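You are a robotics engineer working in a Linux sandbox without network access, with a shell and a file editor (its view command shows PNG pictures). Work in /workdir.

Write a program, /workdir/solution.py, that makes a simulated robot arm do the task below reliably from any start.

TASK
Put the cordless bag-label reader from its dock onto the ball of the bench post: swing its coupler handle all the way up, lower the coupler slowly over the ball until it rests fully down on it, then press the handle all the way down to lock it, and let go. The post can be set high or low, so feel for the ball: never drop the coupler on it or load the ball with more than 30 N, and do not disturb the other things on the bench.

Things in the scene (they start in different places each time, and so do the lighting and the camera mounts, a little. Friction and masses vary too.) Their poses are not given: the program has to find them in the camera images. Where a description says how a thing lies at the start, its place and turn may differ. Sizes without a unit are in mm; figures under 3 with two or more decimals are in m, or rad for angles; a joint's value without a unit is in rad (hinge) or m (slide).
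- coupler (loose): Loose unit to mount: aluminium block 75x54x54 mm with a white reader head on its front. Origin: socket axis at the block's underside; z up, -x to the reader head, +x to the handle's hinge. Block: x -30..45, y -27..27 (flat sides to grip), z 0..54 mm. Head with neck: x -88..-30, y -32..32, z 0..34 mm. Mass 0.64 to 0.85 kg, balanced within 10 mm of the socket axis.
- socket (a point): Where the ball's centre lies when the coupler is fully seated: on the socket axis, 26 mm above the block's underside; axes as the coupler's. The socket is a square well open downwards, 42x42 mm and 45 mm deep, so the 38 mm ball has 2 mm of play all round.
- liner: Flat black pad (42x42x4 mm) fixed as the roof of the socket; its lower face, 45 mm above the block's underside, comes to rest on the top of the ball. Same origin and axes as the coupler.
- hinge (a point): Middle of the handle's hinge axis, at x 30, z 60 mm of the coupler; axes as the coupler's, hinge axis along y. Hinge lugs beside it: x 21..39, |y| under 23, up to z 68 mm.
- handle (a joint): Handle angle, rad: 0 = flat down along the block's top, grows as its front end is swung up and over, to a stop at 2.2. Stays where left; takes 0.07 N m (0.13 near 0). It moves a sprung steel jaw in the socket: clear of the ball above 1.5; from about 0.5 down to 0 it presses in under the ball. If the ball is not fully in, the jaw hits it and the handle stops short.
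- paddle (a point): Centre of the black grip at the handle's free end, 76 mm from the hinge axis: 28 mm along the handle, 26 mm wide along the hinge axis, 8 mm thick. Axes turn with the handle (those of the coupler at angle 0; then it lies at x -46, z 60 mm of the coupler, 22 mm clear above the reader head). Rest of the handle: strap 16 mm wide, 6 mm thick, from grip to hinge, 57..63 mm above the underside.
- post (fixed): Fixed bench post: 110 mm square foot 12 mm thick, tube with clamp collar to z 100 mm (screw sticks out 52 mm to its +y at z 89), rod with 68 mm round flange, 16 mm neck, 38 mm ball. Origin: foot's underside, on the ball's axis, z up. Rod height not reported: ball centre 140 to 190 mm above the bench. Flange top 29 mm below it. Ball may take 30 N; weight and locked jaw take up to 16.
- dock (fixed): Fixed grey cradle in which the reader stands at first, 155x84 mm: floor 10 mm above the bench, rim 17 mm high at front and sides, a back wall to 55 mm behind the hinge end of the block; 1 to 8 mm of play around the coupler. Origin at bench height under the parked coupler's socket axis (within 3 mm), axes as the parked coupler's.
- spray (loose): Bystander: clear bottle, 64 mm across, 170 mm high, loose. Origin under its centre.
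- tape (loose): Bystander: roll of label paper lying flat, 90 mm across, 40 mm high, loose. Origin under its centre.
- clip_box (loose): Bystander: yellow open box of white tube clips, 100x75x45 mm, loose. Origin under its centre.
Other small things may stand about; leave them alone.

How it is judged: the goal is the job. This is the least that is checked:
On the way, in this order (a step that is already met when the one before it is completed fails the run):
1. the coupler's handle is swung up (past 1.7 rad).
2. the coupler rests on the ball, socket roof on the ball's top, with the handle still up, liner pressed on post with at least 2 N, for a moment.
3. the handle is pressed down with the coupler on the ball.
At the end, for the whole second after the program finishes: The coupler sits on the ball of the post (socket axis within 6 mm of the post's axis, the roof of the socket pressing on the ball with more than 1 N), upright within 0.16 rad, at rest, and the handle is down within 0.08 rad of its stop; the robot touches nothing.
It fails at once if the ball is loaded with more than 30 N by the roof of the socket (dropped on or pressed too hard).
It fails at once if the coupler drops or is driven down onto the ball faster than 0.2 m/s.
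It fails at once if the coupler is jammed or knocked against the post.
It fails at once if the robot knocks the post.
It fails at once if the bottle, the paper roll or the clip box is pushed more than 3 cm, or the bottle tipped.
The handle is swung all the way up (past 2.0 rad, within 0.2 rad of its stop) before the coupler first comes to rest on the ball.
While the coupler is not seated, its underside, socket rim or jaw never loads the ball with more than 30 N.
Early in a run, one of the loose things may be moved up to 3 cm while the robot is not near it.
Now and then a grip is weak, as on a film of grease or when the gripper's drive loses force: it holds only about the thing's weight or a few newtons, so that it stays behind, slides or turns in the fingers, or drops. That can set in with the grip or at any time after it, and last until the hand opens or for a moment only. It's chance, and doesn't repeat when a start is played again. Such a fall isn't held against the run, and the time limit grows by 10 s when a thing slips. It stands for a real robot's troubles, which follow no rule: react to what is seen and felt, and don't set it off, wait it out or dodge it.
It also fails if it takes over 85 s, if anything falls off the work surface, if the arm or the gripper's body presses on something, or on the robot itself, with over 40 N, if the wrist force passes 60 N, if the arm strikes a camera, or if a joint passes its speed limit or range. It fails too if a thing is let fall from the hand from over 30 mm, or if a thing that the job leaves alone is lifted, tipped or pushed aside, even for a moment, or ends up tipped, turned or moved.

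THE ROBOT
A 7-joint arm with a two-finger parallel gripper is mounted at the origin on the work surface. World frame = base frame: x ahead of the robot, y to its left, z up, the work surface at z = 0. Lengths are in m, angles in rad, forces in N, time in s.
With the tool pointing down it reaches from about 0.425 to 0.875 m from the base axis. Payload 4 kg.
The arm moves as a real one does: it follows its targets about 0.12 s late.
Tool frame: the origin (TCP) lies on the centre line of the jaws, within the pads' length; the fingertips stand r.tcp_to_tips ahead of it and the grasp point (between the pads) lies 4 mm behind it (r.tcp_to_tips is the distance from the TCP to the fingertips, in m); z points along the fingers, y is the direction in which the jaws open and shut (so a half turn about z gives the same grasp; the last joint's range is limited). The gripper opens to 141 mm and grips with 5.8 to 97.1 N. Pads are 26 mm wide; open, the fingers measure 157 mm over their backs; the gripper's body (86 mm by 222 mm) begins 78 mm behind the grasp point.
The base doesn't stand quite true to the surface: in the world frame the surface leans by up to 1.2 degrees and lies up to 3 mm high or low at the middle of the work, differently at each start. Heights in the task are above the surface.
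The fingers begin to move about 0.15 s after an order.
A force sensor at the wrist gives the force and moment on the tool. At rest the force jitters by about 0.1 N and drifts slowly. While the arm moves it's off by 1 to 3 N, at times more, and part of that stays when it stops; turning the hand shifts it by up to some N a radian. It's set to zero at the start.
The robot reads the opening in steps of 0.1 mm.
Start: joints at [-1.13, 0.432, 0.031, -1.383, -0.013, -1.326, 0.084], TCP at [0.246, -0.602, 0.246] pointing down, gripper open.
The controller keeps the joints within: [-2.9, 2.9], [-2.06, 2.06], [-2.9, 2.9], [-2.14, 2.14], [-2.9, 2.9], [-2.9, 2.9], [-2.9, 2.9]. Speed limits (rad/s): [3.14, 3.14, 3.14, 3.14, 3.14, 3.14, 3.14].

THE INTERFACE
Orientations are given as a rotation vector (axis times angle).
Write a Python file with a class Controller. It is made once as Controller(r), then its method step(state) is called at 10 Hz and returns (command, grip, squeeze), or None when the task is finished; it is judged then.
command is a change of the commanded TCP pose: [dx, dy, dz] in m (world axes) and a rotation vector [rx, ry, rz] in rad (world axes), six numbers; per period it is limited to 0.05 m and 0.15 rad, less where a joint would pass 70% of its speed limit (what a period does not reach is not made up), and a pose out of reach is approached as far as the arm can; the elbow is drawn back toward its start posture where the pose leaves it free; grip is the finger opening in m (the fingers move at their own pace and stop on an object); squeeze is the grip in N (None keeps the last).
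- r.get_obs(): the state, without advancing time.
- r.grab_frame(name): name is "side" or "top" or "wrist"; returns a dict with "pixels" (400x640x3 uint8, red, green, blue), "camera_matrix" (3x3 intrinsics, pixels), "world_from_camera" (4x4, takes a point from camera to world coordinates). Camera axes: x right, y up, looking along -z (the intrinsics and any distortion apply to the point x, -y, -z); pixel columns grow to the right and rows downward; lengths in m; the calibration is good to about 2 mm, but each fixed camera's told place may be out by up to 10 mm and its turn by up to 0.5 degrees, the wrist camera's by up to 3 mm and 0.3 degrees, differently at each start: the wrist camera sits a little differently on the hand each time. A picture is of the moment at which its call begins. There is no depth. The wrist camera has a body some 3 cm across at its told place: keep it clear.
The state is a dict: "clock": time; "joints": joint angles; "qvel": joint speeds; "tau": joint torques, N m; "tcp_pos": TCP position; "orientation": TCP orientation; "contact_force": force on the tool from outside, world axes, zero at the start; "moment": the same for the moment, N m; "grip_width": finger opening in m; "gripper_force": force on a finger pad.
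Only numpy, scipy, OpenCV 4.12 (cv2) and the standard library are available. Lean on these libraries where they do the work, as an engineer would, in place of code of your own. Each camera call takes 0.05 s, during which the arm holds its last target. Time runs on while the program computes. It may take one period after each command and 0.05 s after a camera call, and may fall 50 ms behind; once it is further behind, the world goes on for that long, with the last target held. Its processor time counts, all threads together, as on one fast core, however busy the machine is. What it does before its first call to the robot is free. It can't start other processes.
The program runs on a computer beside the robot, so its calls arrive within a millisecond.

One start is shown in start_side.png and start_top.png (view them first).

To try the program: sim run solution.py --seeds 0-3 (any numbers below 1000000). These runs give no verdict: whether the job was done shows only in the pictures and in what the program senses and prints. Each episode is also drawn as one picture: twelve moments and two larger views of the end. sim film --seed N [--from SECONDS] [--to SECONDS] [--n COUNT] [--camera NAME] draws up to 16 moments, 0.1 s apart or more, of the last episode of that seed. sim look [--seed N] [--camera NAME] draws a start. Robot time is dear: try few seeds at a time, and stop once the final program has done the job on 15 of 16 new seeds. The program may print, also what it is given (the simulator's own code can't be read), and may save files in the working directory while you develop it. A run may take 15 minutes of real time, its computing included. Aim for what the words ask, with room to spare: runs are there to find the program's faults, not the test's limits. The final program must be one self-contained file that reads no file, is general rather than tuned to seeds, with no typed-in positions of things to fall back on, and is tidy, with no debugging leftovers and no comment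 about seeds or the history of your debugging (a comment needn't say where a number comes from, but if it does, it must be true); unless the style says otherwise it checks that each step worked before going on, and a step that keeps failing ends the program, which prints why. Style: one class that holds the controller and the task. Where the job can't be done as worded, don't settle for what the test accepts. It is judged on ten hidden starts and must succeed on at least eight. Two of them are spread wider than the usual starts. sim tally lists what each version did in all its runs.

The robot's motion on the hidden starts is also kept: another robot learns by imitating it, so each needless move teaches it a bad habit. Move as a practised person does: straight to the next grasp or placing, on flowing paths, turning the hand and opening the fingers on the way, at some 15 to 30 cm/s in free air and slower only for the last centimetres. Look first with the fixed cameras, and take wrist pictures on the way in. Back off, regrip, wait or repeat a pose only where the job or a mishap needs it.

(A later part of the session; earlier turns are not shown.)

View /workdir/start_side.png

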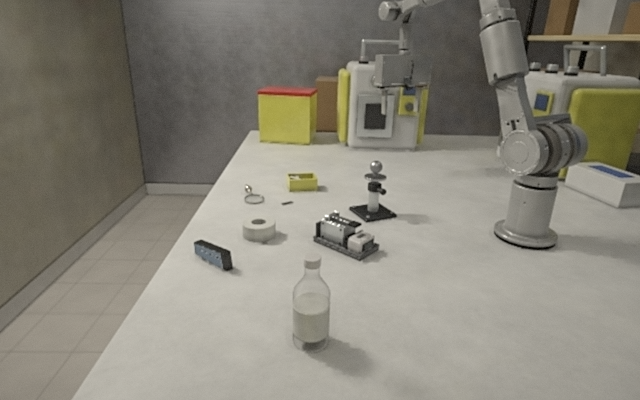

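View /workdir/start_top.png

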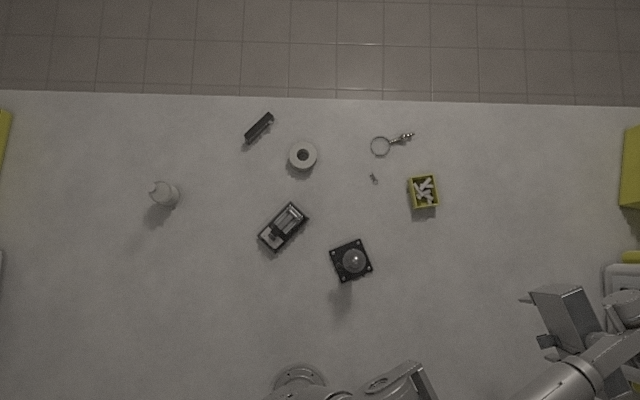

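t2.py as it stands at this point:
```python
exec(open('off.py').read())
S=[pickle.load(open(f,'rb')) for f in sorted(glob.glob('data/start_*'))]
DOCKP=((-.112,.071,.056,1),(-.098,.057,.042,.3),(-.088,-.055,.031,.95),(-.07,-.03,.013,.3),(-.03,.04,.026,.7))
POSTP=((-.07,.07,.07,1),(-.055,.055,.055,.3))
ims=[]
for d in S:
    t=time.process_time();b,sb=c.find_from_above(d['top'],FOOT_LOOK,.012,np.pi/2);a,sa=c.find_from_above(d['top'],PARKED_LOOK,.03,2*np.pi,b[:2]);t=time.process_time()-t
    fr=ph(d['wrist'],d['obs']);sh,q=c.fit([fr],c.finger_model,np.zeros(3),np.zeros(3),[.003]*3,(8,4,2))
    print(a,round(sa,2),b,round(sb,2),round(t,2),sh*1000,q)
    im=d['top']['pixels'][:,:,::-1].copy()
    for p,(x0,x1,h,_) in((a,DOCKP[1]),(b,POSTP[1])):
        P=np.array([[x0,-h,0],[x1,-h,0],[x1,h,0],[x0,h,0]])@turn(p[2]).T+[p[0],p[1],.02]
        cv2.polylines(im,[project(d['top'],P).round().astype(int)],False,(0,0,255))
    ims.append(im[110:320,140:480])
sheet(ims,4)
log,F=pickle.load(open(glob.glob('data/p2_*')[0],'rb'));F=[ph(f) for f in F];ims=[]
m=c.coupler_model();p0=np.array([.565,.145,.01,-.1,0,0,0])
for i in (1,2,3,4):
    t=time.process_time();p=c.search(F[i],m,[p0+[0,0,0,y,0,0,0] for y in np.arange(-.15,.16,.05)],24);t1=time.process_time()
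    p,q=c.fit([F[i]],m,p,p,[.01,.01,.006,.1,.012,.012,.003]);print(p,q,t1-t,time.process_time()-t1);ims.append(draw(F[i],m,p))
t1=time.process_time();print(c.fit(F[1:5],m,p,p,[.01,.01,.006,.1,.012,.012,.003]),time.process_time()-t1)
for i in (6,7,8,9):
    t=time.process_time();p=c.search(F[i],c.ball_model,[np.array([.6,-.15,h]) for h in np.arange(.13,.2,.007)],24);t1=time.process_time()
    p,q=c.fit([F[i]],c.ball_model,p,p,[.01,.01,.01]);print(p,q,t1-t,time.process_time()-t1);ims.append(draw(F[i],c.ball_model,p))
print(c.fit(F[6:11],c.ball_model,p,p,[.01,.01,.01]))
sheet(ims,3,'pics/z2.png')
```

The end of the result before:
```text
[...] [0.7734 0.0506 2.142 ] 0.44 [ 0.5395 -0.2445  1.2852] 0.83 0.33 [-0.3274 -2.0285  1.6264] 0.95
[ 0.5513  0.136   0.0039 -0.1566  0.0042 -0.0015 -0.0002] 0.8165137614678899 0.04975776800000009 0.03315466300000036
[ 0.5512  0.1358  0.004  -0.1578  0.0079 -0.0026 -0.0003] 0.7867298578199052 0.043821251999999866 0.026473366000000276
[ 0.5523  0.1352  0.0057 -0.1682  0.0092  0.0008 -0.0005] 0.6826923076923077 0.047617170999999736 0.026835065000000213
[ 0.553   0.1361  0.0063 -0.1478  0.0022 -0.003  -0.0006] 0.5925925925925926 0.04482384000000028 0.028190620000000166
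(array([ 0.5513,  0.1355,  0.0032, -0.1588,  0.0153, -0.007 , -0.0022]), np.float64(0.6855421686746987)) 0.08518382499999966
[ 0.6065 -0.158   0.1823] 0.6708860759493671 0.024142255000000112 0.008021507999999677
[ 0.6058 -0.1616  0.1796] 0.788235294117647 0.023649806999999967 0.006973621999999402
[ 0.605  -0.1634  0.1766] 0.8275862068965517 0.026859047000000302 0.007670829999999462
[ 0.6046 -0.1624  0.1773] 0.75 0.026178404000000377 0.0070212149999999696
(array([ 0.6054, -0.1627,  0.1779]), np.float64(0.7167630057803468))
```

```bash
cd /workdir; cat > t3.py <<'E'
exec(open('off.py').read())
S=[pickle.load(open(f,'rb')) for f in sorted(glob.glob('data/start_*'))]
ims=[]
for d in S:
    f=d['top'];b,sb=c.find_from_above(f,FOOT_LOOK,.012,np.pi/2);a,sa=c.find_from_above(f,PARKED_LOOK,.03,2*np.pi,b[:2])
    if sa<.5:a=np.array([.56,.29,-.4])
    x,y=np.meshgrid(np.arange(-.13,.09,.0005),np.arange(-.08,.08,.0005))
    P=np.dstack([x,y,0*x])@turn(a[2]).T+[a[0],a[1],.03];im=sample(f['pixels'],project(f,P));ims.append(cv2.convertScaleAbs(im[:,:,::-1],alpha=1.5))
ims.append(np.mean(ims[:13],0).astype(np.uint8))
sheet(ims,4)
E
python3 t3.py
```

View /workdir/pics/z.png

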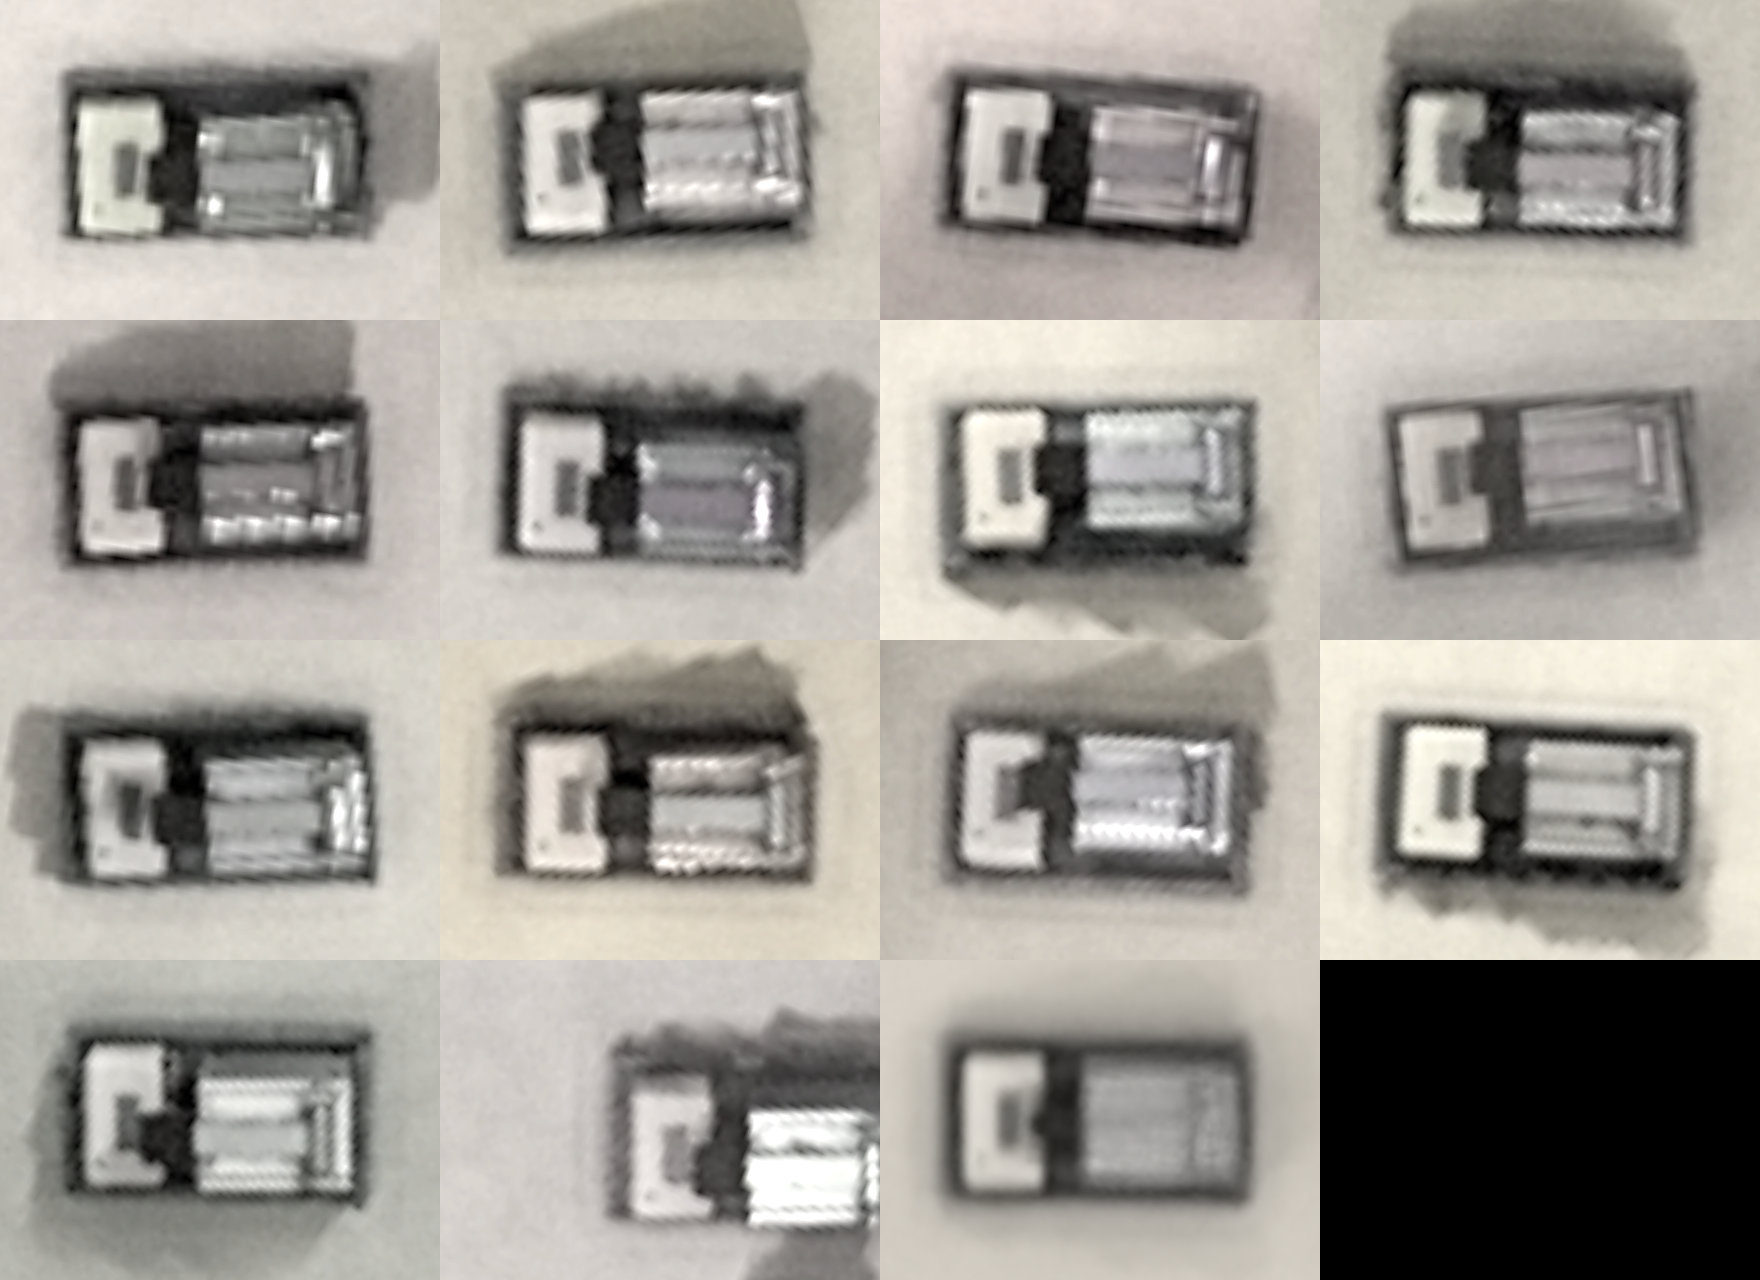

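```bash
cd /workdir; mkdir -p looks; for s in $(seq 100 139); do p=$(sim look --seed $s --camera top | awk '/picture/{print $2}'); mv $p looks/top_$s.png; done; ls looks | wc -l
cat > t4.py <<'E'
exec(open('off.py').read())
S=[pickle.load(open(f,'rb'))['top'] for f in sorted(glob.glob('data/start_*'))]
S+=[dict(S[1],pixels=cv2.imread(f)[:,:,::-1].copy()) for f in sorted(glob.glob('looks/top*'))]
L=((-0.108, 0.068, 0.052, 1.0), (-0.098, 0.057, 0.042, 0.4), (-0.088, -0.05, 0.031, 1.0),(-0.070, -0.05, 0.013, 0.6), (-0.030, 0.044, 0.026, 0.9))
ims=[];out=[]
for f in S:
    b,sb=c.find_from_above(f,FOOT_LOOK,.012,np.pi/2);b2,sb2=c.find_from_above(f,FOOT_LOOK,.012,np.pi/2,b[:2]);a,sa=c.find_from_above(f,L,.045,2*np.pi,b[:2]);a2,s2=c.find_from_above(f,L,.045,2*np.pi,a[:2])
    print(b,'%.2f %.2f'%(sb,sb2),a,'%.2f %.2f'%(sa,s2),'d %.3f'%np.linalg.norm(a[:2]-b[:2]),'r %.3f %.3f'%(np.hypot(*a[:2]),np.hypot(*b[:2])))
    im=f['pixels'][:,:,::-1].copy()
    for p,(x0,x1,h,_) in((a,L[1]),(b,FOOT_LOOK[1])):
        P=np.array([[x0,-h,0],[x1,-h,0],[x1,h,0],[x0,h,0]])@turn(p[2]).T+[p[0],p[1],.03]
        cv2.polylines(im,[project(f,P).round().astype(int)],False,(0,0,255))
    ims.append(im[115:310,150:470])
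sheet(ims,6)
E
python3 t4.py
```

View /workdir/pics/z.png

```text
40
[ 0.5953 -0.1501  0.9996] 0.85 0.62 [ 0.5456  0.1403 -0.1428] 0.69 0.40 d 0.295 r 0.563 0.614
[0.58   0.1191 0.8568] 0.80 0.61 [ 0.5627 -0.2323  0.2856] 0.73 0.43 d 0.352 r 0.609 0.592
[0.5379 0.2896 1.2852] 0.82 0.60 [ 0.5946 -0.0809 -0.1428] 0.81 0.39 d 0.375 r 0.600 0.611
[ 0.6204 -0.267   0.1428] 0.82 0.62 [ 0.4752  0.0545 -0.4284] 0.72 0.41 d 0.353 r 0.478 0.675
[0.6149 0.1986 0.9996] 0.76 0.66 [ 0.4996 -0.0672 -0.1428] 0.75 0.41 d 0.290 r 0.504 0.646
[ 0.4984 -0.2638  0.9996] 0.84 0.63 [ 0.6249  0.0854 -0.714 ] 0.67 0.40 d 0.371 r 0.631 0.564
[0.502  0.2138 0.5712] 0.84 0.65 [ 0.4982 -0.2494 -0.5712] 0.67 0.41 d 0.463 r 0.557 0.546
[0.5422 0.1786 0.2856] 0.81 0.59 [ 0.5525 -0.1878  0.1428] 0.77 0.39 d 0.367 r 0.584 0.571
[ 0.4648 -0.109   0.9996] 0.85 0.62 [ 0.5626  0.146  -0.1428] 0.71 0.43 d 0.273 r 0.581 0.477
[ 0.6556 -0.219   1.428 ] 0.81 0.68 [0.5681 0.1946 0.4284] 0.65 0.37 d 0.423 r 0.600 0.691
[0.6213 0.102  0.714 ] 0.86 0.63 [ 0.4729 -0.271   0.4284] 0.78 0.40 d 0.401 r 0.545 0.630
[0.5919 0.1665 0.714 ] 0.80 0.70 [ 0.4972 -0.2067 -0.8568] 0.74 0.39 d 0.385 r 0.538 0.615
[ 0.4537 -0.1366  0.8568] 0.73 0.53 [ 0.5601  0.2909 -0.5712] 0.68 0.45 d 0.441 r 0.631 0.474
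[ 0.5395 -0.2445  1.2852] 0.83 0.47 [ 0.6153  0.2835 -0.2856] 0.53 0.42 d 0.533 r 0.677 0.592
[0.6281 0.0814 1.1424] 0.85 0.70 [ 0.6368 -0.2686  0.1428] 0.78 0.40 d 0.350 r 0.691 0.633
[ 0.63  -0.206  0.   ] 0.76 0.69 [0.5647 0.1727 0.2856] 0.76 0.44 d 0.384 r 0.591 0.663
[0.4703 0.0919 0.9996] 0.87 0.67 [ 0.5788 -0.0566  0.714 ] 0.67 0.45 d 0.184 r 0.582 0.479
[ 0.6086 -0.1896  0.2856] 0.67 0.56 [ 0.5897  0.1097 -0.1428] 0.77 0.42 d 0.300 r 0.600 0.637
[0.5523 0.2523 1.1424] 0.83 0.66 [ 0.646 -0.098  0.   ] 0.68 0.43 d 0.363 r 0.653 0.607
[0.5798 0.2404 0.1428] 0.72 0.66 [ 0.5157 -0.185   0.1428] 0.83 0.46 d 0.430 r 0.548 0.628
[ 0.5643 -0.1149  0.4284] 0.85 0.50 [ 0.5754  0.2327 -0.2856] 0.52 0.43 d 0.348 r 0.621 0.576
[0.4841 0.1475 0.4284] 0.80 0.54 [ 0.4937 -0.2286  0.1428] 0.72 0.42 d 0.376 r 0.544 0.506
[0.4945 0.116  1.1424] 0.76 0.60 [ 0.5878 -0.2749  0.2856] 0.65 0.42 d 0.402 r 0.649 0.508
[ 0.5196 -0.2013  0.9996] 0.82 0.65 [0.506 0.222 0.   ] 0.70 0.48 d 0.424 r 0.553 0.557
[ 0.4893 -0.1951  1.428 ] 0.77 0.70 [0.5249 0.0526 0.2856] 0.82 0.35 d 0.250 r 0.528 0.527
[0.4272 0.1215 0.1428] 0.91 0.64 [ 0.514 -0.322  0.   ] 0.65 0.41 d 0.452 r 0.607 0.444
[0.4253 0.2587 0.9996] 0.81 0.72 [ 0.5762 -0.1761 -0.2856] 0.74 0.35 d 0.460 r 0.603 0.498
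[0.5447 0.0916 0.4284] 0.90 0.55 [ 0.6081 -0.2404 -0.1428] 0.78 0.46 d 0.338 r 0.654 0.552
[ 0.4694 -0.1197  0.714 ] 0.79 0.63 [ 0.5591  0.0374 -0.1428] 0.78 0.46 d 0.181 r 0.560 0.484
[ 0.586 -0.266  0.   ] 0.84 0.66 [ 0.5354  0.1819 -0.2856] 0.65 0.44 d 0.451 r 0.566 0.644
[ 0.7087 -0.1325  0.4284] 0.74 0.69 [ 0.6911 -0.4989 -2.856 ] 0.38 0.74 d 0.367 r 0.852 0.721
[0.4679 0.0627 0.1428] 0.80 0.63 [ 0.5271 -0.3258 -0.1428] 0.63 0.44 d 0.393 r 0.620 0.472
[ 0.6664 -0.172   1.428 ] 0.88 0.70 [0.5696 0.2393 0.4284] 0.61 0.43 d 0.423 r 0.618 0.688
[0.5023 0.2737 0.1428] 0.80 0.57 [ 0.528  -0.2247 -0.4284] 0.77 0.38 d 0.499 r 0.574 0.572
[0.566 0.082 0.   ] 0.84 0.58 [ 0.4799 -0.077   0.1428] 0.79 0.43 d 0.181 r 0.486 0.572
[0.442 0.23  0.   ] 0.83 0.69 [ 0.5855 -0.2008 -0.1428] 0.76 0.38 d 0.454 r 0.619 0.498
[0.5574 0.1576 1.1424] 0.76 0.67 [ 0.5722 -0.2304 -0.5712] 0.72 0.36 d 0.388 r 0.617 0.579
[ 0.6067 -0.0716  1.1424] 0.84 0.57 [ 0.6657  0.1829 -0.4284] 0.54 0.42 d 0.261 r 0.690 0.611
[ 0.5655 -0.084   0.714 ] 0.81 0.76 [0.5102 0.3046 0.5712] 0.71 0.43 d 0.393 r 0.594 0.572
[0.6792 0.1605 1.2852] 0.75 0.70 [ 0.6106 -0.1253  0.5712] 0.79 0.37 d 0.294 r 0.623 0.698
[0.5673 0.3243 0.9996] 0.79 0.60 [ 0.618 -0.266  0.   ] 0.71 0.45 d 0.593 r 0.673 0.654
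[0.572  0.2332 0.2856] 0.77 0.63 [ 0.4778 -0.2592  0.1428] 0.75 0.46 d 0.501 r 0.544 0.618
[ 0.4589 -0.1448  1.1424] 0.84 0.58 [0.5719 0.1827 0.1428] 0.73 0.40 d 0.346 r 0.600 0.481
[ 0.4724 -0.1965  0.714 ] 0.87 0.66 [ 0.5063  0.0842 -0.4284] 0.75 0.44 d 0.283 r 0.513 0.512
[ 0.51 -0.19  0.  ] 0.85 0.52 [0.474 0.242 0.   ] 0.54 0.44 d 0.433 r 0.532 0.544
[0.5095 0.1971 1.1424] 0.86 0.59 [ 0.5893 -0.2755  0.1428] 0.73 0.39 d 0.479 r 0.651 0.546
[ 0.4813 -0.2103  0.2856] 0.89 0.53 [0.4883 0.167  0.4284] 0.61 0.43 d 0.377 r 0.516 0.525
[0.646 0.182 0.   ] 0.81 0.68 [ 0.6129 -0.1306  0.1428] 0.72 0.34 d 0.314 r 0.627 0.671
[ 0.5094 -0.0849  0.1428] 0.87 0.66 [ 0.682   0.0847 -0.2856] 0.72 0.43 d 0.242 r 0.687 0.516
[0.5076 0.1684 0.2856] 0.83 0.67 [ 0.6075 -0.1858  0.2856] 0.72 0.34 d 0.368 r 0.635 0.535
[0.5063 0.1612 0.1428] 0.79 0.53 [ 0.6251 -0.1499 -0.1428] 0.76 0.41 d 0.333 r 0.643 0.531
[0.49 0.23 0.  ] 0.78 0.64 [ 0.4952 -0.2106 -0.2856] 0.80 0.40 d 0.441 r 0.538 0.541
[0.6512 0.1375 0.1428] 0.81 0.70 [ 0.5554 -0.2416 -0.4284] 0.75 0.40 d 0.391 r 0.606 0.666
[0.6483 0.0677 1.1424] 0.84 0.66 [ 0.5514 -0.1949 -0.714 ] 0.67 0.49 d 0.280 r 0.585 0.652
```

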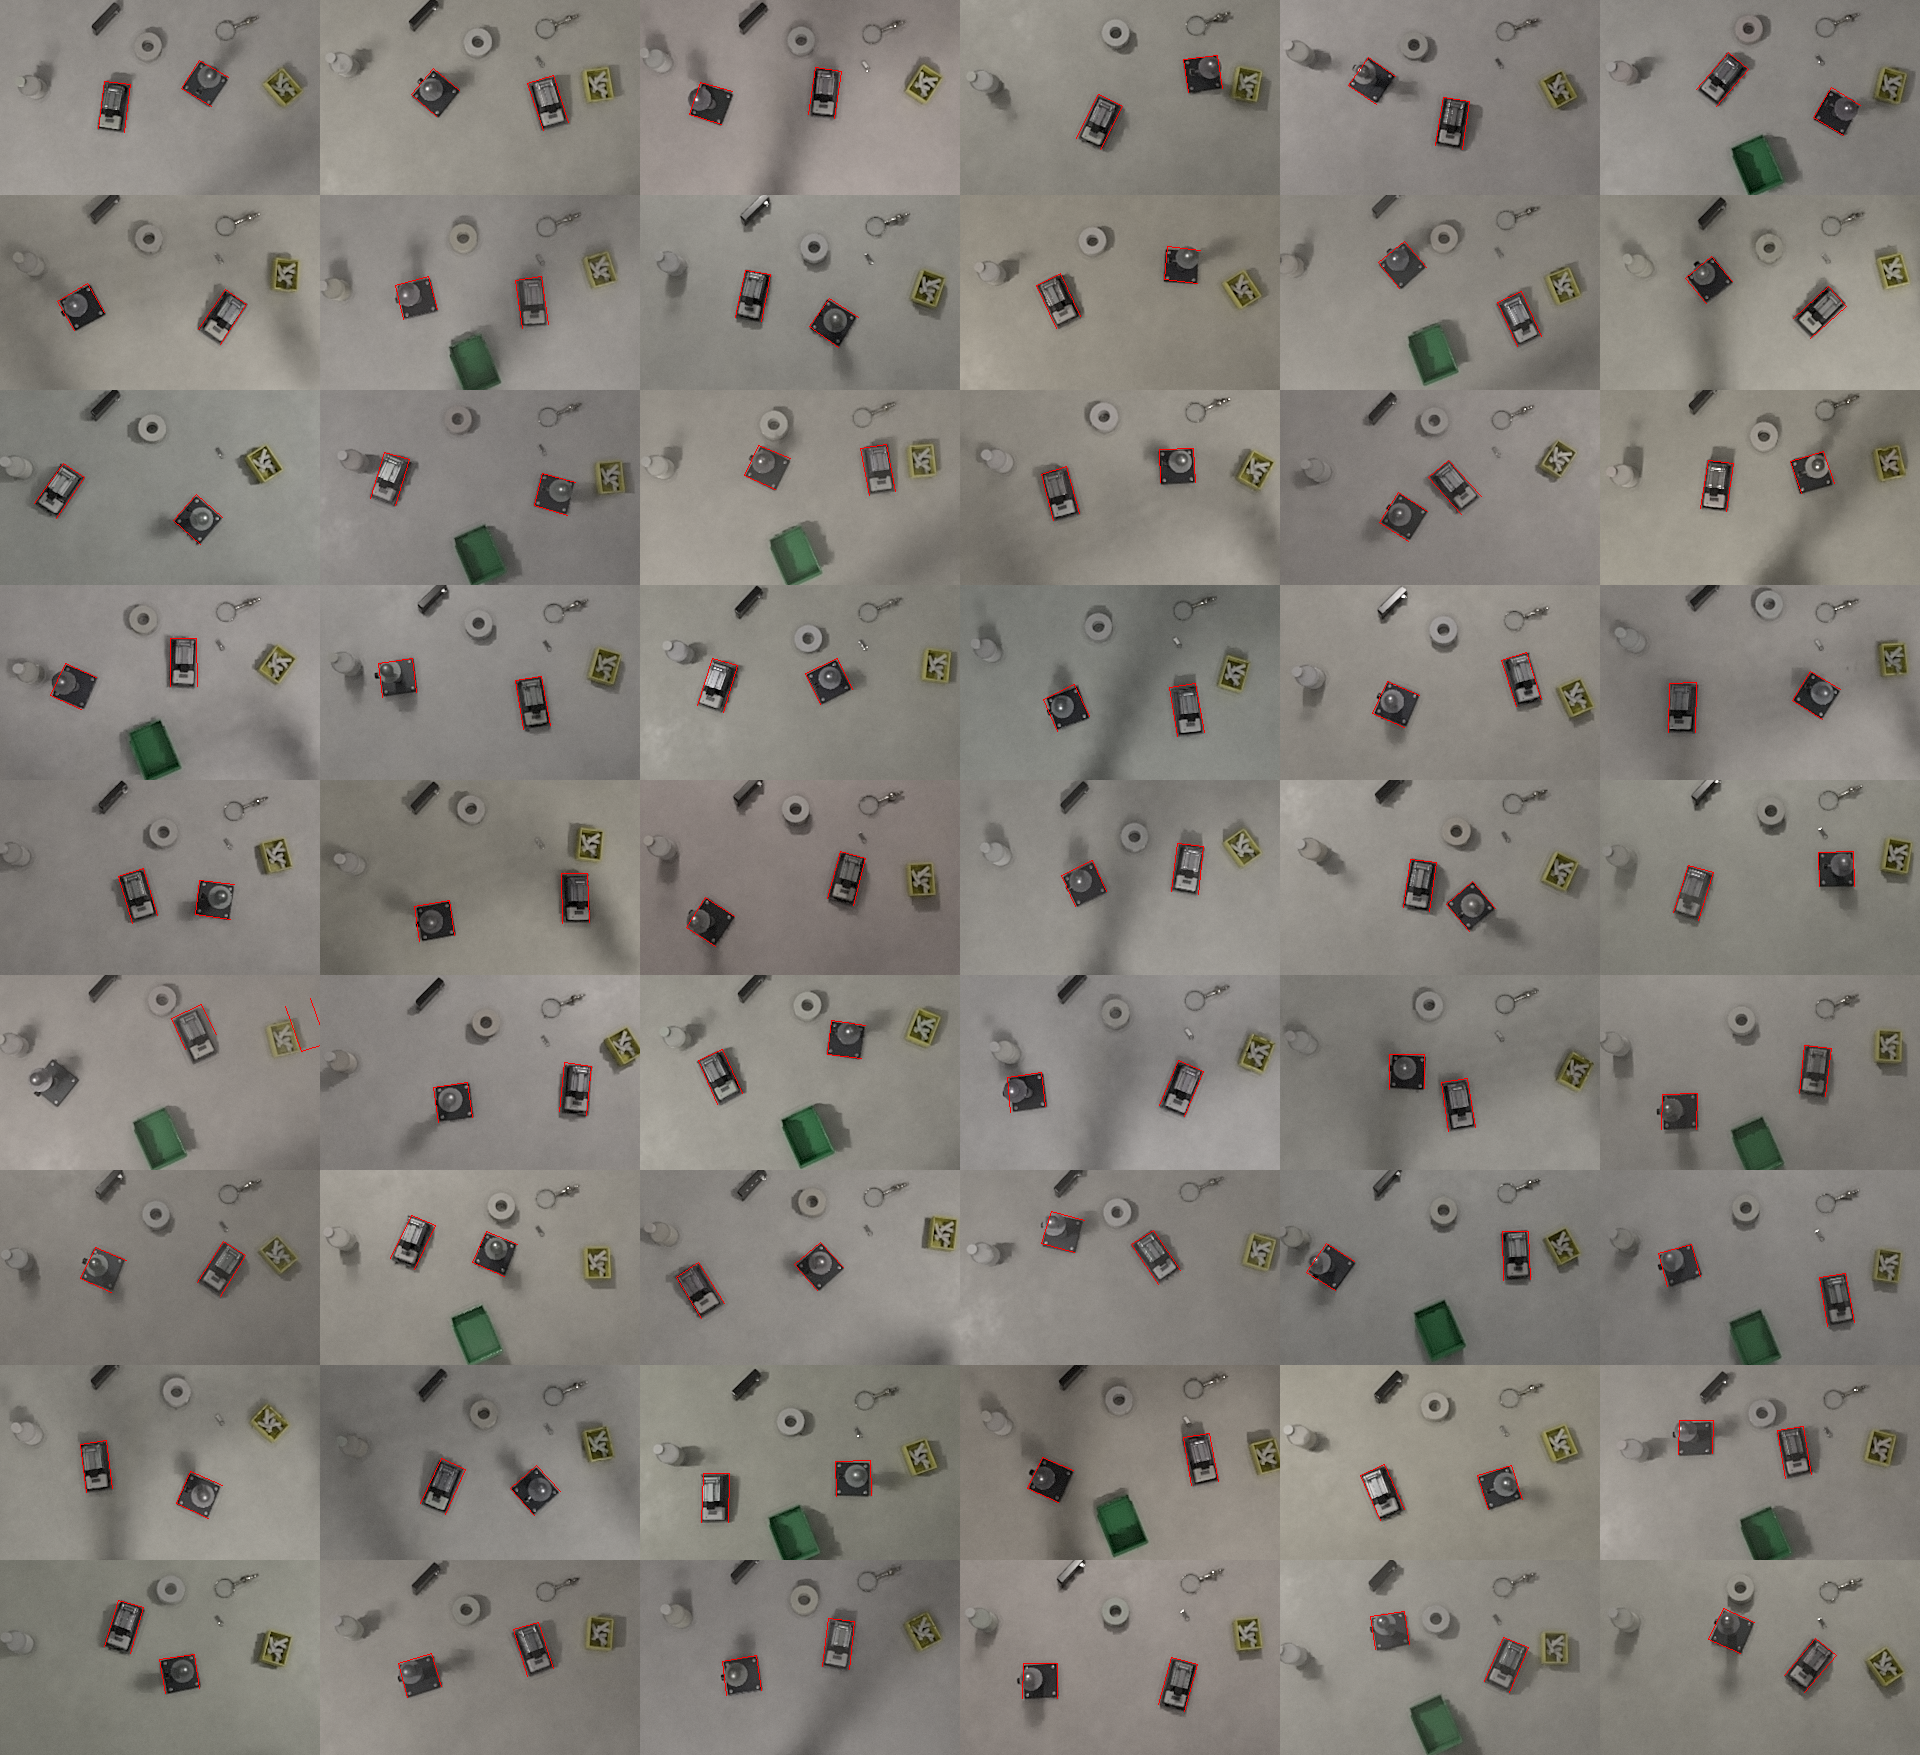

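```bash
cd /workdir; cat > t5.py <<'E'
exec(open('off.py').read())
S=[pickle.load(open(f,'rb')) for f in sorted(glob.glob('data/start_*'))]
ims=[]
for i,a in((12,[0.5601,0.2909,-0.5712]),(13,[0.6153,0.2835,-0.2856])):
  for n in('top','side'):
    f=S[i][n];im=cv2.resize(cv2.convertScaleAbs(f['pixels'][:,:,::-1],alpha=1.3),None,fx=4,fy=4,interpolation=cv2.INTER_CUBIC)
    for z in(.12,.17):
      P=np.array([[-.043,-.111,z],[.043,-.111,z],[.043,.111,z],[-.043,.111,z]])@turn(a[2]).T+[a[0],a[1],0]
      cv2.polylines(im,[(project(f,P)*4).round().astype(int)],True,(0,0,255))
    u=(project(f,np.array([a[0],a[1]+.06,.06]))*4).astype(int);ims.append(im[u[1]-330:u[1]+330,u[0]-330:u[0]+330])
sheet(ims,2)
E
python3 t5.py
```

View /workdir/pics/z.png

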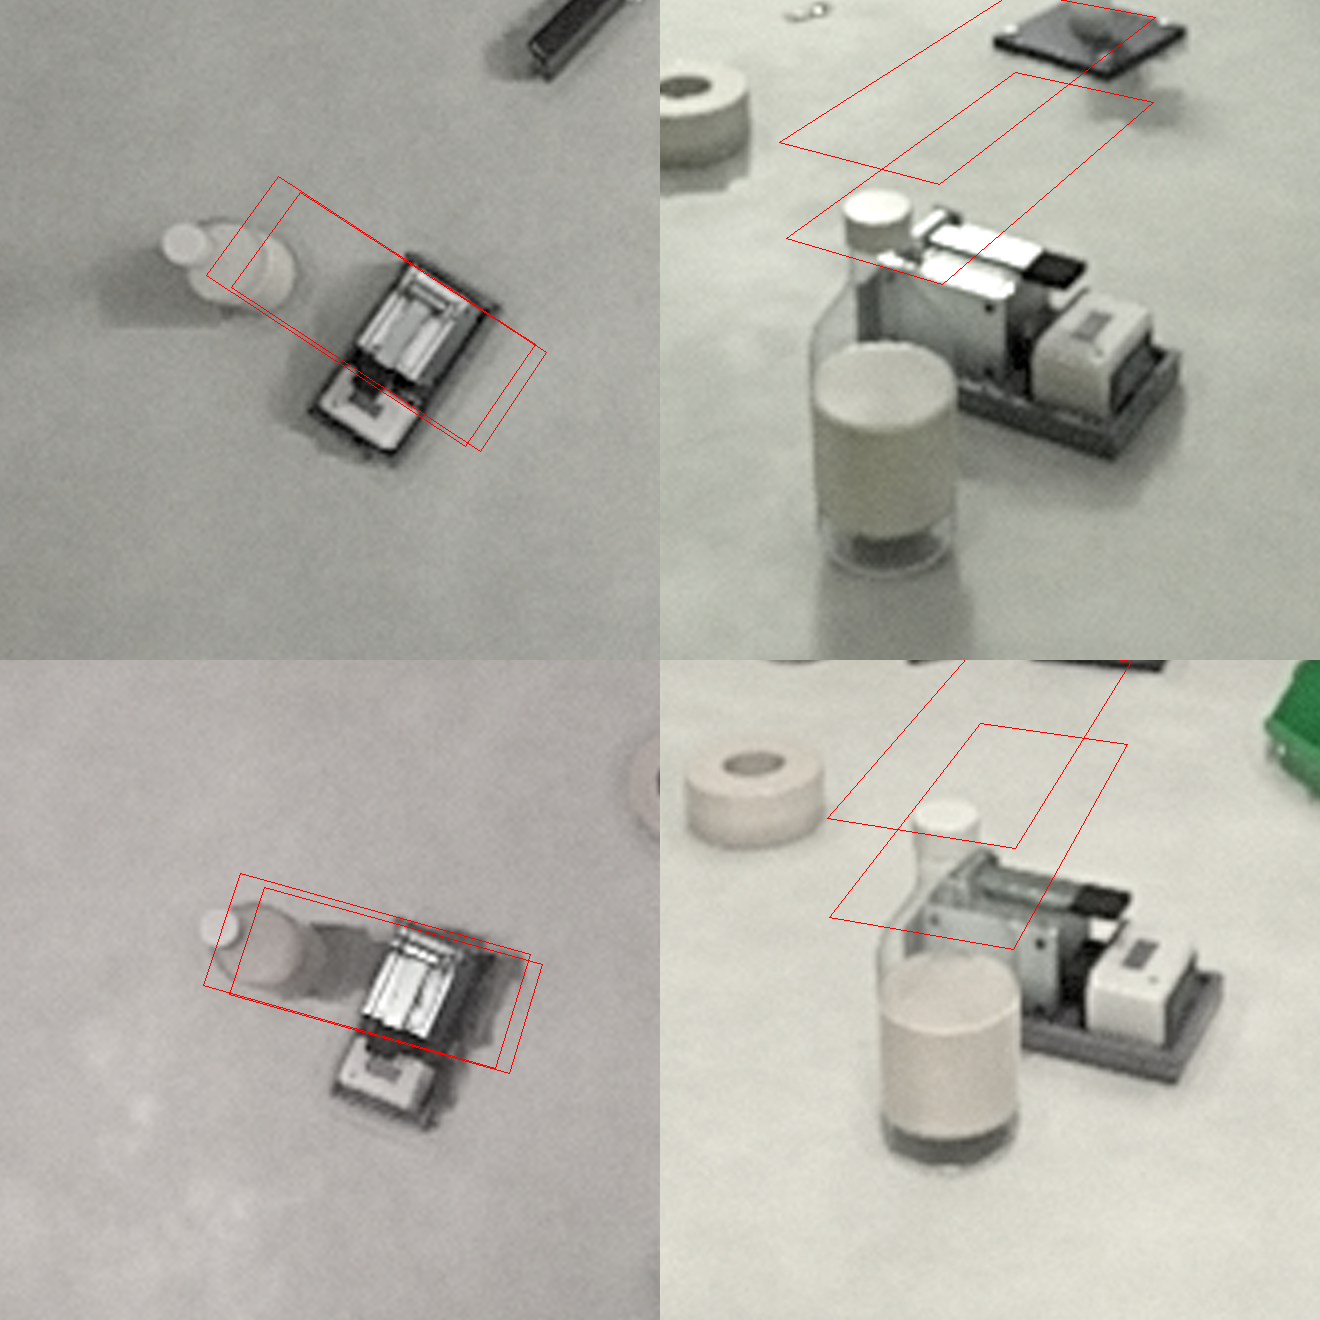

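```bash
cd /workdir; python3 - <<'E'
h=open('head.py').read()
a=h.index('PARKED_LOOK');b=h.index('FOOT_LOOK')
h=h[:a]+'''PARKED_LOOK = ((-0.108, 0.068, 0.052, 1.0), (-0.098, 0.057, 0.042, 0.4), (-0.088, -0.050, 0.031, 1.0),
               (-0.070, -0.050, 0.013, 0.6), (-0.030, 0.044, 0.026, 0.9))
'''+h[b:]
open('head.py','w').write(h)
E
cat > ctl.py <<'E'
class Controller:
    def __init__(self, r):
        self.r = r
        self.state = r.get_obs()
        self.target = np.array(self.state["tcp_pos"])
        self.sent = self.target.copy()
        self.trim = np.zeros(3)
        self.trail = [(self.state["clock"], self.target.copy())]
        self.attitude = Rotation.from_rotvec(self.state["orientation"]).as_matrix()
        self.opening, self.squeeze = self.state["grip_width"], 20.0
        self.camera_shift = np.zeros(3)
        self.script = self.task()

    def step(self, state):
        self.state = state
        try:
            return next(self.script)
        except StopIteration:
            return None
        except RuntimeError as reason:
            print(f"Stopped: {reason}")
            return None

    def note(self, *a):
        pass

    @property
    def tcp(self):
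        return np.array(self.state["tcp_pos"])

    @property
    def force(self):
        return np.array(self.state["contact_force"])

    def command(self, target=None, attitude=None, trim=1.0):
        target = self.target if target is None else np.array(target)
        attitude = self.attitude if attitude is None else attitude
        times, places = zip(*self.trail[-8:])
        due = np.array([np.interp(self.state["clock"] - ARM_LAG, times, axis) for axis in np.transpose(places)])
        speed = np.linalg.norm(self.target - due) / ARM_LAG
        gain = 0.3 / (1 + (speed / 0.08) ** 2)
        self.trim = np.clip(self.trim + gain * trim * (due - self.tcp), -0.008, 0.008)
        now = self.r.get_obs()["clock"]
        self.trail += [(now, self.target), (now + DT - 1e-6, target)]
        change = np.r_[target + self.trim - self.sent, Rotation.from_matrix(attitude @ self.attitude.T).as_rotvec()]
        self.target, self.sent, self.attitude = target, target + self.trim, attitude
        return change, self.opening, self.squeeze

    @staticmethod
    def rounded(corners, radius):
        path = [corners[:1]]
        t = np.linspace(0, 1, 12)[:, None]
        for before, corner, after in zip(corners, corners[1:], corners[2:]):
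            legs = np.array([before - corner, after - corner])
            lengths = np.linalg.norm(legs, axis=1, keepdims=True) + 1e-9
            share = np.array([[0.8 if len(path) == 1 else 0.5], [0.8 if len(path) == len(corners) - 2 else 0.5]])
            start, end = legs * np.minimum(share, radius / lengths)
            path.append(corner + (1 - t) ** 2 * start + t ** 2 * end)
        path = np.vstack(path + [corners[-1:]])
        return path, np.r_[0, np.cumsum(np.linalg.norm(np.diff(path, axis=0), axis=1))]

    def travel(self, route, speed=0.28, arrival=0.02, radius=0.1, turned_by=0.7, watch=None):
        """route() gives the corners and the final attitude."""
        start, first = self.target, self.attitude
        corners, attitude = route()
        corners = np.array([start, *corners])
        done, pace = 0.0, 0.0
        while done < 1:
            latest, wanted = route()
            corners[1:] += 0.5 * (np.array(latest) - corners[1:])
            path, along = self.rounded(corners, radius)
            left = (1 - done) * along[-1]
            pace = min(speed, pace + 0.6 * DT, arrival + 2.5 * left)
            done = min(1.0, done + pace * DT / max(along[-1], 1e-6))
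            blend = min(1.0, done / turned_by)
            swing = Rotation.from_matrix(wanted @ first.T).as_rotvec() * blend ** 2 * (3 - 2 * blend)
            rest = Rotation.from_matrix(cv2.Rodrigues(swing)[0] @ first @ self.attitude.T).as_rotvec()
            rest *= min(1.0, 0.12 / (np.linalg.norm(rest) + 1e-9))
            yield self.command([np.interp(done * along[-1], along, axis) for axis in path.T],
                               cv2.Rodrigues(rest)[0] @ self.attitude)
            if watch:
                watch((1 - done) * along[-1])

    def shut(self, width, squeeze):
        self.opening, self.squeeze = 0.0, squeeze
        for _ in range(12):
            before = self.state["grip_width"]
            yield self.command(trim=float(self.state["grip_width"] > width + 0.008))
            if self.state["gripper_force"] > 0.6 * squeeze and before - self.state["grip_width"] < 0.001:
                break
        return abs(self.state["grip_width"] - width) < 0.003

    @staticmethod
    def pinch_point(pose, angle):
        rot, hinge = coupler_parts(np.r_[pose[:6], angle])[1]
        return hinge + rot @ [-0.079, 0, 0] - 0.005 * Z

    def task(self):
        top = self.r.grab_frame("top")
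        dock, _ = self.find_from_above(top, PARKED_LOOK, 0.045, 2 * np.pi)
        post, _ = self.find_from_above(top, FOOT_LOOK, 0.012, np.pi / 2, dock[:2])
        self.camera_shift, q = self.fit([self.photograph()], self.finger_model, np.zeros(3), np.zeros(3), [0.003] * 3, (8, 4, 2))
        self.pose = np.array([dock[0], dock[1], DOCK_FLOOR, dock[2], 0, 0, 0])
        self.note('survey', dock, post, self.camera_shift, q)
        model = self.coupler_model()
        frames = []
        self.opening = 0.06
        prior = self.pose.copy()

        def watch(left):
            if left < 0.05: self.opening = 0.045
            if len(frames) < 3 and left < (0.19, 0.14, 0.08)[len(frames)]:
                frames.append(self.photograph())
                if len(frames) == 1:
                    self.pose = self.search(frames[0], model, [self.pose + [0, 0, 0, y, 0, 0, 0] for y in np.arange(-.15, .16, .05)], 24)
                self.pose, q = self.fit(frames, model, self.pose, prior, [.02, .02, .006, .2, .012, .012, .003])
                self.note('fit', self.pose, q)

        def route():
            p = self.pinch_point(self.pose, 0)
            return [[p[0], p[1], 0.255], p], turn(self.pose[3]) @ DOWN
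        yield from self.travel(route, watch=watch)
        yield self.command()
        self.note('pinch')
        ok = yield from self.shut(PADDLE_WIDTH, 5.8)
        self.note('swing', ok)
        for a in np.linspace(0, 1, 26)[1:]:
            yield self.command(self.pinch_point(self.pose, HANDLE_STOP * a * a * (3 - 2 * a)), trim=0)
        yield self.command(trim=0)
        yield self.command(trim=0)
        self.note('open')
        self.opening = 0.076
        for _ in range(3):
            yield self.command()
        self.pose[6] = HANDLE_STOP
        frames = []
        prior = self.pose.copy()

        def watch(left):
            if len(frames) < 2 and left < (0.09, 0.05)[len(frames)]:
                frames.append(self.photograph())
                self.pose, q = self.fit(frames, model, self.pose, prior, [.003, .003, .001, .05, .005, .005, .1], (7, 4, 2))
                self.note('fit', self.pose, q)

        def route():
            p = self.pose[:3] + 0.026 * Z
            return [p + 0.09 * Z, p], turn(self.pose[3]) @ DOWN
        yield from self.travel(route, watch=watch)
        yield self.command()
        self.note('grasp')
        empty = self.force
        ok = yield from self.shut(BLOCK_WIDTH, 60)
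        self.note('carry', ok)
        self.ball = np.array([post[0], post[1], 0.165])
        bearing = np.arctan2(*(post[:2] - dock[:2])[::-1])
        yaw = bearing + np.clip(wrap(self.pose[3] - bearing), -1.4, 1.4)
        frames = []
        lift = self.tcp
        held = (self.pose[:3] - self.tcp) @ turn(self.pose[3]) * [1, 0, 1]

        def watch(left):
            gap = np.linalg.norm(self.tcp[:2] - self.ball[:2])
            if len(frames) < 4 and self.tcp[2] > 0.2 and gap < (0.25, 0.19, 0.14, 0.10)[len(frames)]:
                f = self.photograph()
                rot = f["tool"][0] @ DOWN
                f["held"] = np.r_[f["tool"][1] + rot @ held, np.arctan2(rot[1, 0], rot[0, 0]), 0, 0, HANDLE_STOP]
                frames.append(f)
                if len(frames) == 1:
                    self.ball = self.search(f, self.ball_model, [np.r_[self.ball[:2], h] for h in np.arange(.13, .2, .007)], 26)
                self.ball, q = self.fit(frames, self.ball_model, self.ball, self.ball, [.01] * 3)
                self.note('ball', self.ball, q, self.fit([f], model, f["held"], f["held"], [.003, .002, .003, .01, .02, .01, .03]), f["held"])

        def route():
            p = self.ball - turn(yaw) @ held + (BALL_RADIUS + 0.004) * Z
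            z = (p[2] + 0.025) if frames else 0.26
            return [[lift[0], lift[1], z], [p[0], p[1], z], p], turn(yaw) @ DOWN
        yield from self.travel(route, watch=watch)
        yield self.command()
        self.note('lower')
        base = self.force
        for _ in range(80):
            left = self.target[2] + held[2] + SOCKET[2] - self.ball[2]
            f = self.force - base
            if f[2] > 6:
                break
            yield self.command(self.target - Z * DT * np.clip(2 * (left - .004), 0.005, 0.02), trim=np.array([1, 1, left > 0.008]))
        self.note('seated', left, self.force - base, base - empty)
        for _ in range(3):
            yield self.command(trim=0)
        centre = self.tcp + turn(yaw) @ (held + SOCKET)
        self.opening = 0.076
        for _ in range(4):
            yield self.command()
        self.note('to paddle', centre)

        def pose_of(q):
            return np.r_[q[:3] - turn(*q[3:6]) @ SOCKET, q[3:]]
        seat = prior = np.r_[centre, yaw, 0, 0, HANDLE_STOP]
        self.pose = pose_of(seat)
        frames = []
        smodel = self.coupler_model(pose_of)

        def watch(left):
            nonlocal seat
            if left < 0.04: self.opening = 0.05
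            if len(frames) < 2 and left < (0.09, 0.05)[len(frames)]:
                frames.append(self.photograph())
                if len(frames) == 1:
                    gs = [seat + [0, 0, 0, 0, a, b, 0] for a in np.arange(-.1, .11, .05) for b in np.arange(-.1, .11, .05)]
                    seat = np.r_[centre, self.search(frames[0], smodel, gs, 4)[3:]]
                seat, q = self.fit(frames, smodel, seat, prior, [.0015, .0015, .001, .1, .1, .1, .03], (8, 4, 2))
                self.pose = pose_of(seat)
                self.note('fit', seat - prior, q)
        lift = self.tcp

        def route():
            p = self.pinch_point(self.pose, self.pose[6])
            return [lift + 0.08 * Z, p], turn(yaw) @ DOWN
        yield from self.travel(route, watch=watch)
        yield self.command()
        self.note('pinch')
        ok = yield from self.shut(PADDLE_WIDTH, 5.8)
        self.note('down', ok)
        base = self.force
        for a in np.linspace(0, 1, 31)[1:]:
            w = a * a * (3 - 2 * a)
            p = pose_of(np.r_[seat[:4], seat[4] + (-0.09 - seat[4]) * min(1, 2 * w), seat[5] * max(0, 1 - 2 * w), 0])
            if w > 0.7: self.squeeze = 20
            yield self.command(self.pinch_point(p, HANDLE_STOP + (0.15 - HANDLE_STOP) * w), trim=0)
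        self.note('press')
        for _ in range(25):
            if self.force[2] - base[2] > 12:
                break
            yield self.command(self.target - 0.001 * Z, trim=0)
        self.note('pressed', self.target - self.pinch_point(p, 0))
        yield self.command(trim=0)
        self.opening = 0.06
        for _ in range(3):
            yield self.command()
        yield from self.travel(lambda p=self.target + 0.06 * Z: ([p], self.attitude))
        self.photograph()

E
cat > rec.py <<'E'

import pickle, time
_Base = Controller
np.set_printoptions(precision=4, suppress=True, linewidth=200)
class Controller(_Base):
    def __init__(self, r):
        self.log, self.shots, self.notes, self.fits = [], [], [], []
        super().__init__(r)
    def note(self, *a):
        self.notes.append((self.state['clock'], a)); print('%.2f' % self.state['clock'], *a)
    def photograph(self):
        f = super().photograph(); f['clock'] = self.state['clock']; self.shots.append(f); return f
    def fit(self, frames, model, params, *a, **k):
        out = super().fit(frames, model, params, *a, **k)
        self.fits.append((len(self.shots) - 1, model(out[0], frames[-1])[0], out))
        return out
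    def step(self, state):
        self.log.append(dict(state, target=self.target.copy(), trim=self.trim.copy(), att=self.attitude.copy(), sq=self.squeeze))
        try:
            o = super().step(state)
        except Exception:
            import traceback; traceback.print_exc(file=__import__('sys').stdout); o = None
        if o is None:
            name = 'data/run_%08d.pkl' % (time.time() * 1000 % 1e8)
            pickle.dump((self.log, [{k: v for k, v in f.items() if k != 'grey'} for f in self.shots], self.notes, self.fits), open(name, 'wb')); print(name)
        return o
E
cat > mk.sh <<'E'
cat head.py ctl.py vision.py > solution.py; cat solution.py rec.py > dev.py
E
cat > show.py <<'E'
import sys;exec(open('off.py').read())
log,shots,notes,fits=pickle.load(open(sys.argv[1],'rb'))
if len(sys.argv)>2:
  np.set_printoptions(formatter={'float':lambda x:'%6.1f'%x})
  for l in log:
    if float(sys.argv[2])<=l['clock']<=float(sys.argv[3]):
      Rm=l['att']@DOWN
      print('%.2f'%l['clock'],l['target']@Rm*1000,'e',(l['tcp_pos']-l['target'])@Rm*1000,'t',l['trim']@Rm*1000,'F',l['contact_force']@Rm,'M',l['moment']@Rm*100,'w %.1f %.1f'%(l['grip_width']*1000,l['gripper_force']),*[n[1][0] for n in notes if n[0]==l['clock']])
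else:
  ims=[]
  for i,pts,out in fits[1:]:
    im=draw(shots[i],lambda p,f:(pts,),None,2,120);cv2.putText(im,'%.1f q%.2f'%(shots[i]['clock'],out[1]),(5,20),0,.6,(0,255,255),2);ims.append(im)
  ims.append(draw(shots[-1],lambda p,f:(np.zeros((0,3)),),None,2,120))
  sheet(ims,4)
E
sh mk.sh; sim run dev.py --seeds 1
```

```text
seed 1: ran (27.97 s, 0.07 s of it while the program computed)
  peaks (forces smoothed over 0.04 s; joint_speed as a share of its limit): {'wrist_N': 22.69, 'joint_speed': 0.25}
  printed:
    0.00 survey [ 0.5456  0.1403 -0.1428] [ 0.5953 -0.1501  0.9996] [0.0009 0.0018 0.0007] 0.95
    3.07 fit [ 0.5521  0.135   0.0062 -0.1434  0.0131 -0.0053 -0.0001] 0.6271186440677966
    3.32 fit [ 0.5519  0.1351  0.0049 -0.1504  0.0225  0.0043 -0.0003] 0.7426636568848759
    3.57 fit [ 0.5521  0.1348  0.0042 -0.1503  0.0222  0.0011 -0.0006] 0.7085889570552147
    4.52 pinch
    5.02 swing True
    7.72 open
    8.42 fit [ 0.5521  0.1319  0.0036 -0.1414  0.0228  0.0013  2.2152] 0.7464788732394366
    8.67 fit [ 0.5521  0.1319  0.0034 -0.145   0.0236  0.0001  2.2382] 0.7119741100323624
    9.52 grasp
    10.02 carry True
    11.22 ball [ 0.6068 -0.1658  0.1765] 0.7647058823529411 (array([ 0.5631,  0.0733,  0.2286, -0.1376, -0.0038,  0.0029,  2.224 ]), np.float64(0.3581081081081081)) [ 0.5624  0.073   0.2264 -0.1381  0.      0.      2.2   ]
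    11.47 ball [ 0.6067 -0.1645  0.1777] 0.7485380116959064 (array([ 0.572 ,  0.0145,  0.2319, -0.1491, -0.0051,  0.0044,  2.216 ]), np.float64(0.35135135135135137)) [ 0.5715  0.0139  0.2315 -0.147   0.      0.      2.2   ]
    11.72 ball [ 0.6066 -0.1641  0.1782] 0.7558139534883721 (array([ 0.5842, -0.0431,  0.2294, -0.1522, -0.0004,  0.0047,  2.2078]), np.float64(0.3673469387755102)) [ 0.5836 -0.0436  0.2279 -0.1497  0.      0.      2.2   ]
    11.87 ball [ 0.6064 -0.1643  0.178 ] 0.7664670658682635 (array([ 0.5907, -0.0751,  0.2283, -0.1455,  0.023 ,  0.0006,  2.2312]), np.float64(0.5496688741721855)) [ 0.5902 -0.0753  0.2274 -0.1465  0.      0.      2.2   ]
    12.92 lower
    17.22 seated -0.0031409815876102254 [-20.4889   2.5451   8.7523] [ 0.1611  0.1516 -6.7246]
    17.92 to paddle [ 0.6039 -0.1655  0.175 ]
    18.32 fit [ 0.0011  0.0003  0.0007  0.0153  0.0412 -0.037   0.0095] 0.3795180722891566
    18.57 fit [ 0.0013  0.0003  0.001   0.0192  0.0403 -0.0325  0.0108] 0.3878787878787879
    19.42 pinch
    19.92 down True
    22.92 press
    25.32 pressed [-0.0002  0.     -0.0122]
    data/run_18182566.pkl
seed 1 drawn, picture: /workdir/pics/film_29_1.png
1 run
```

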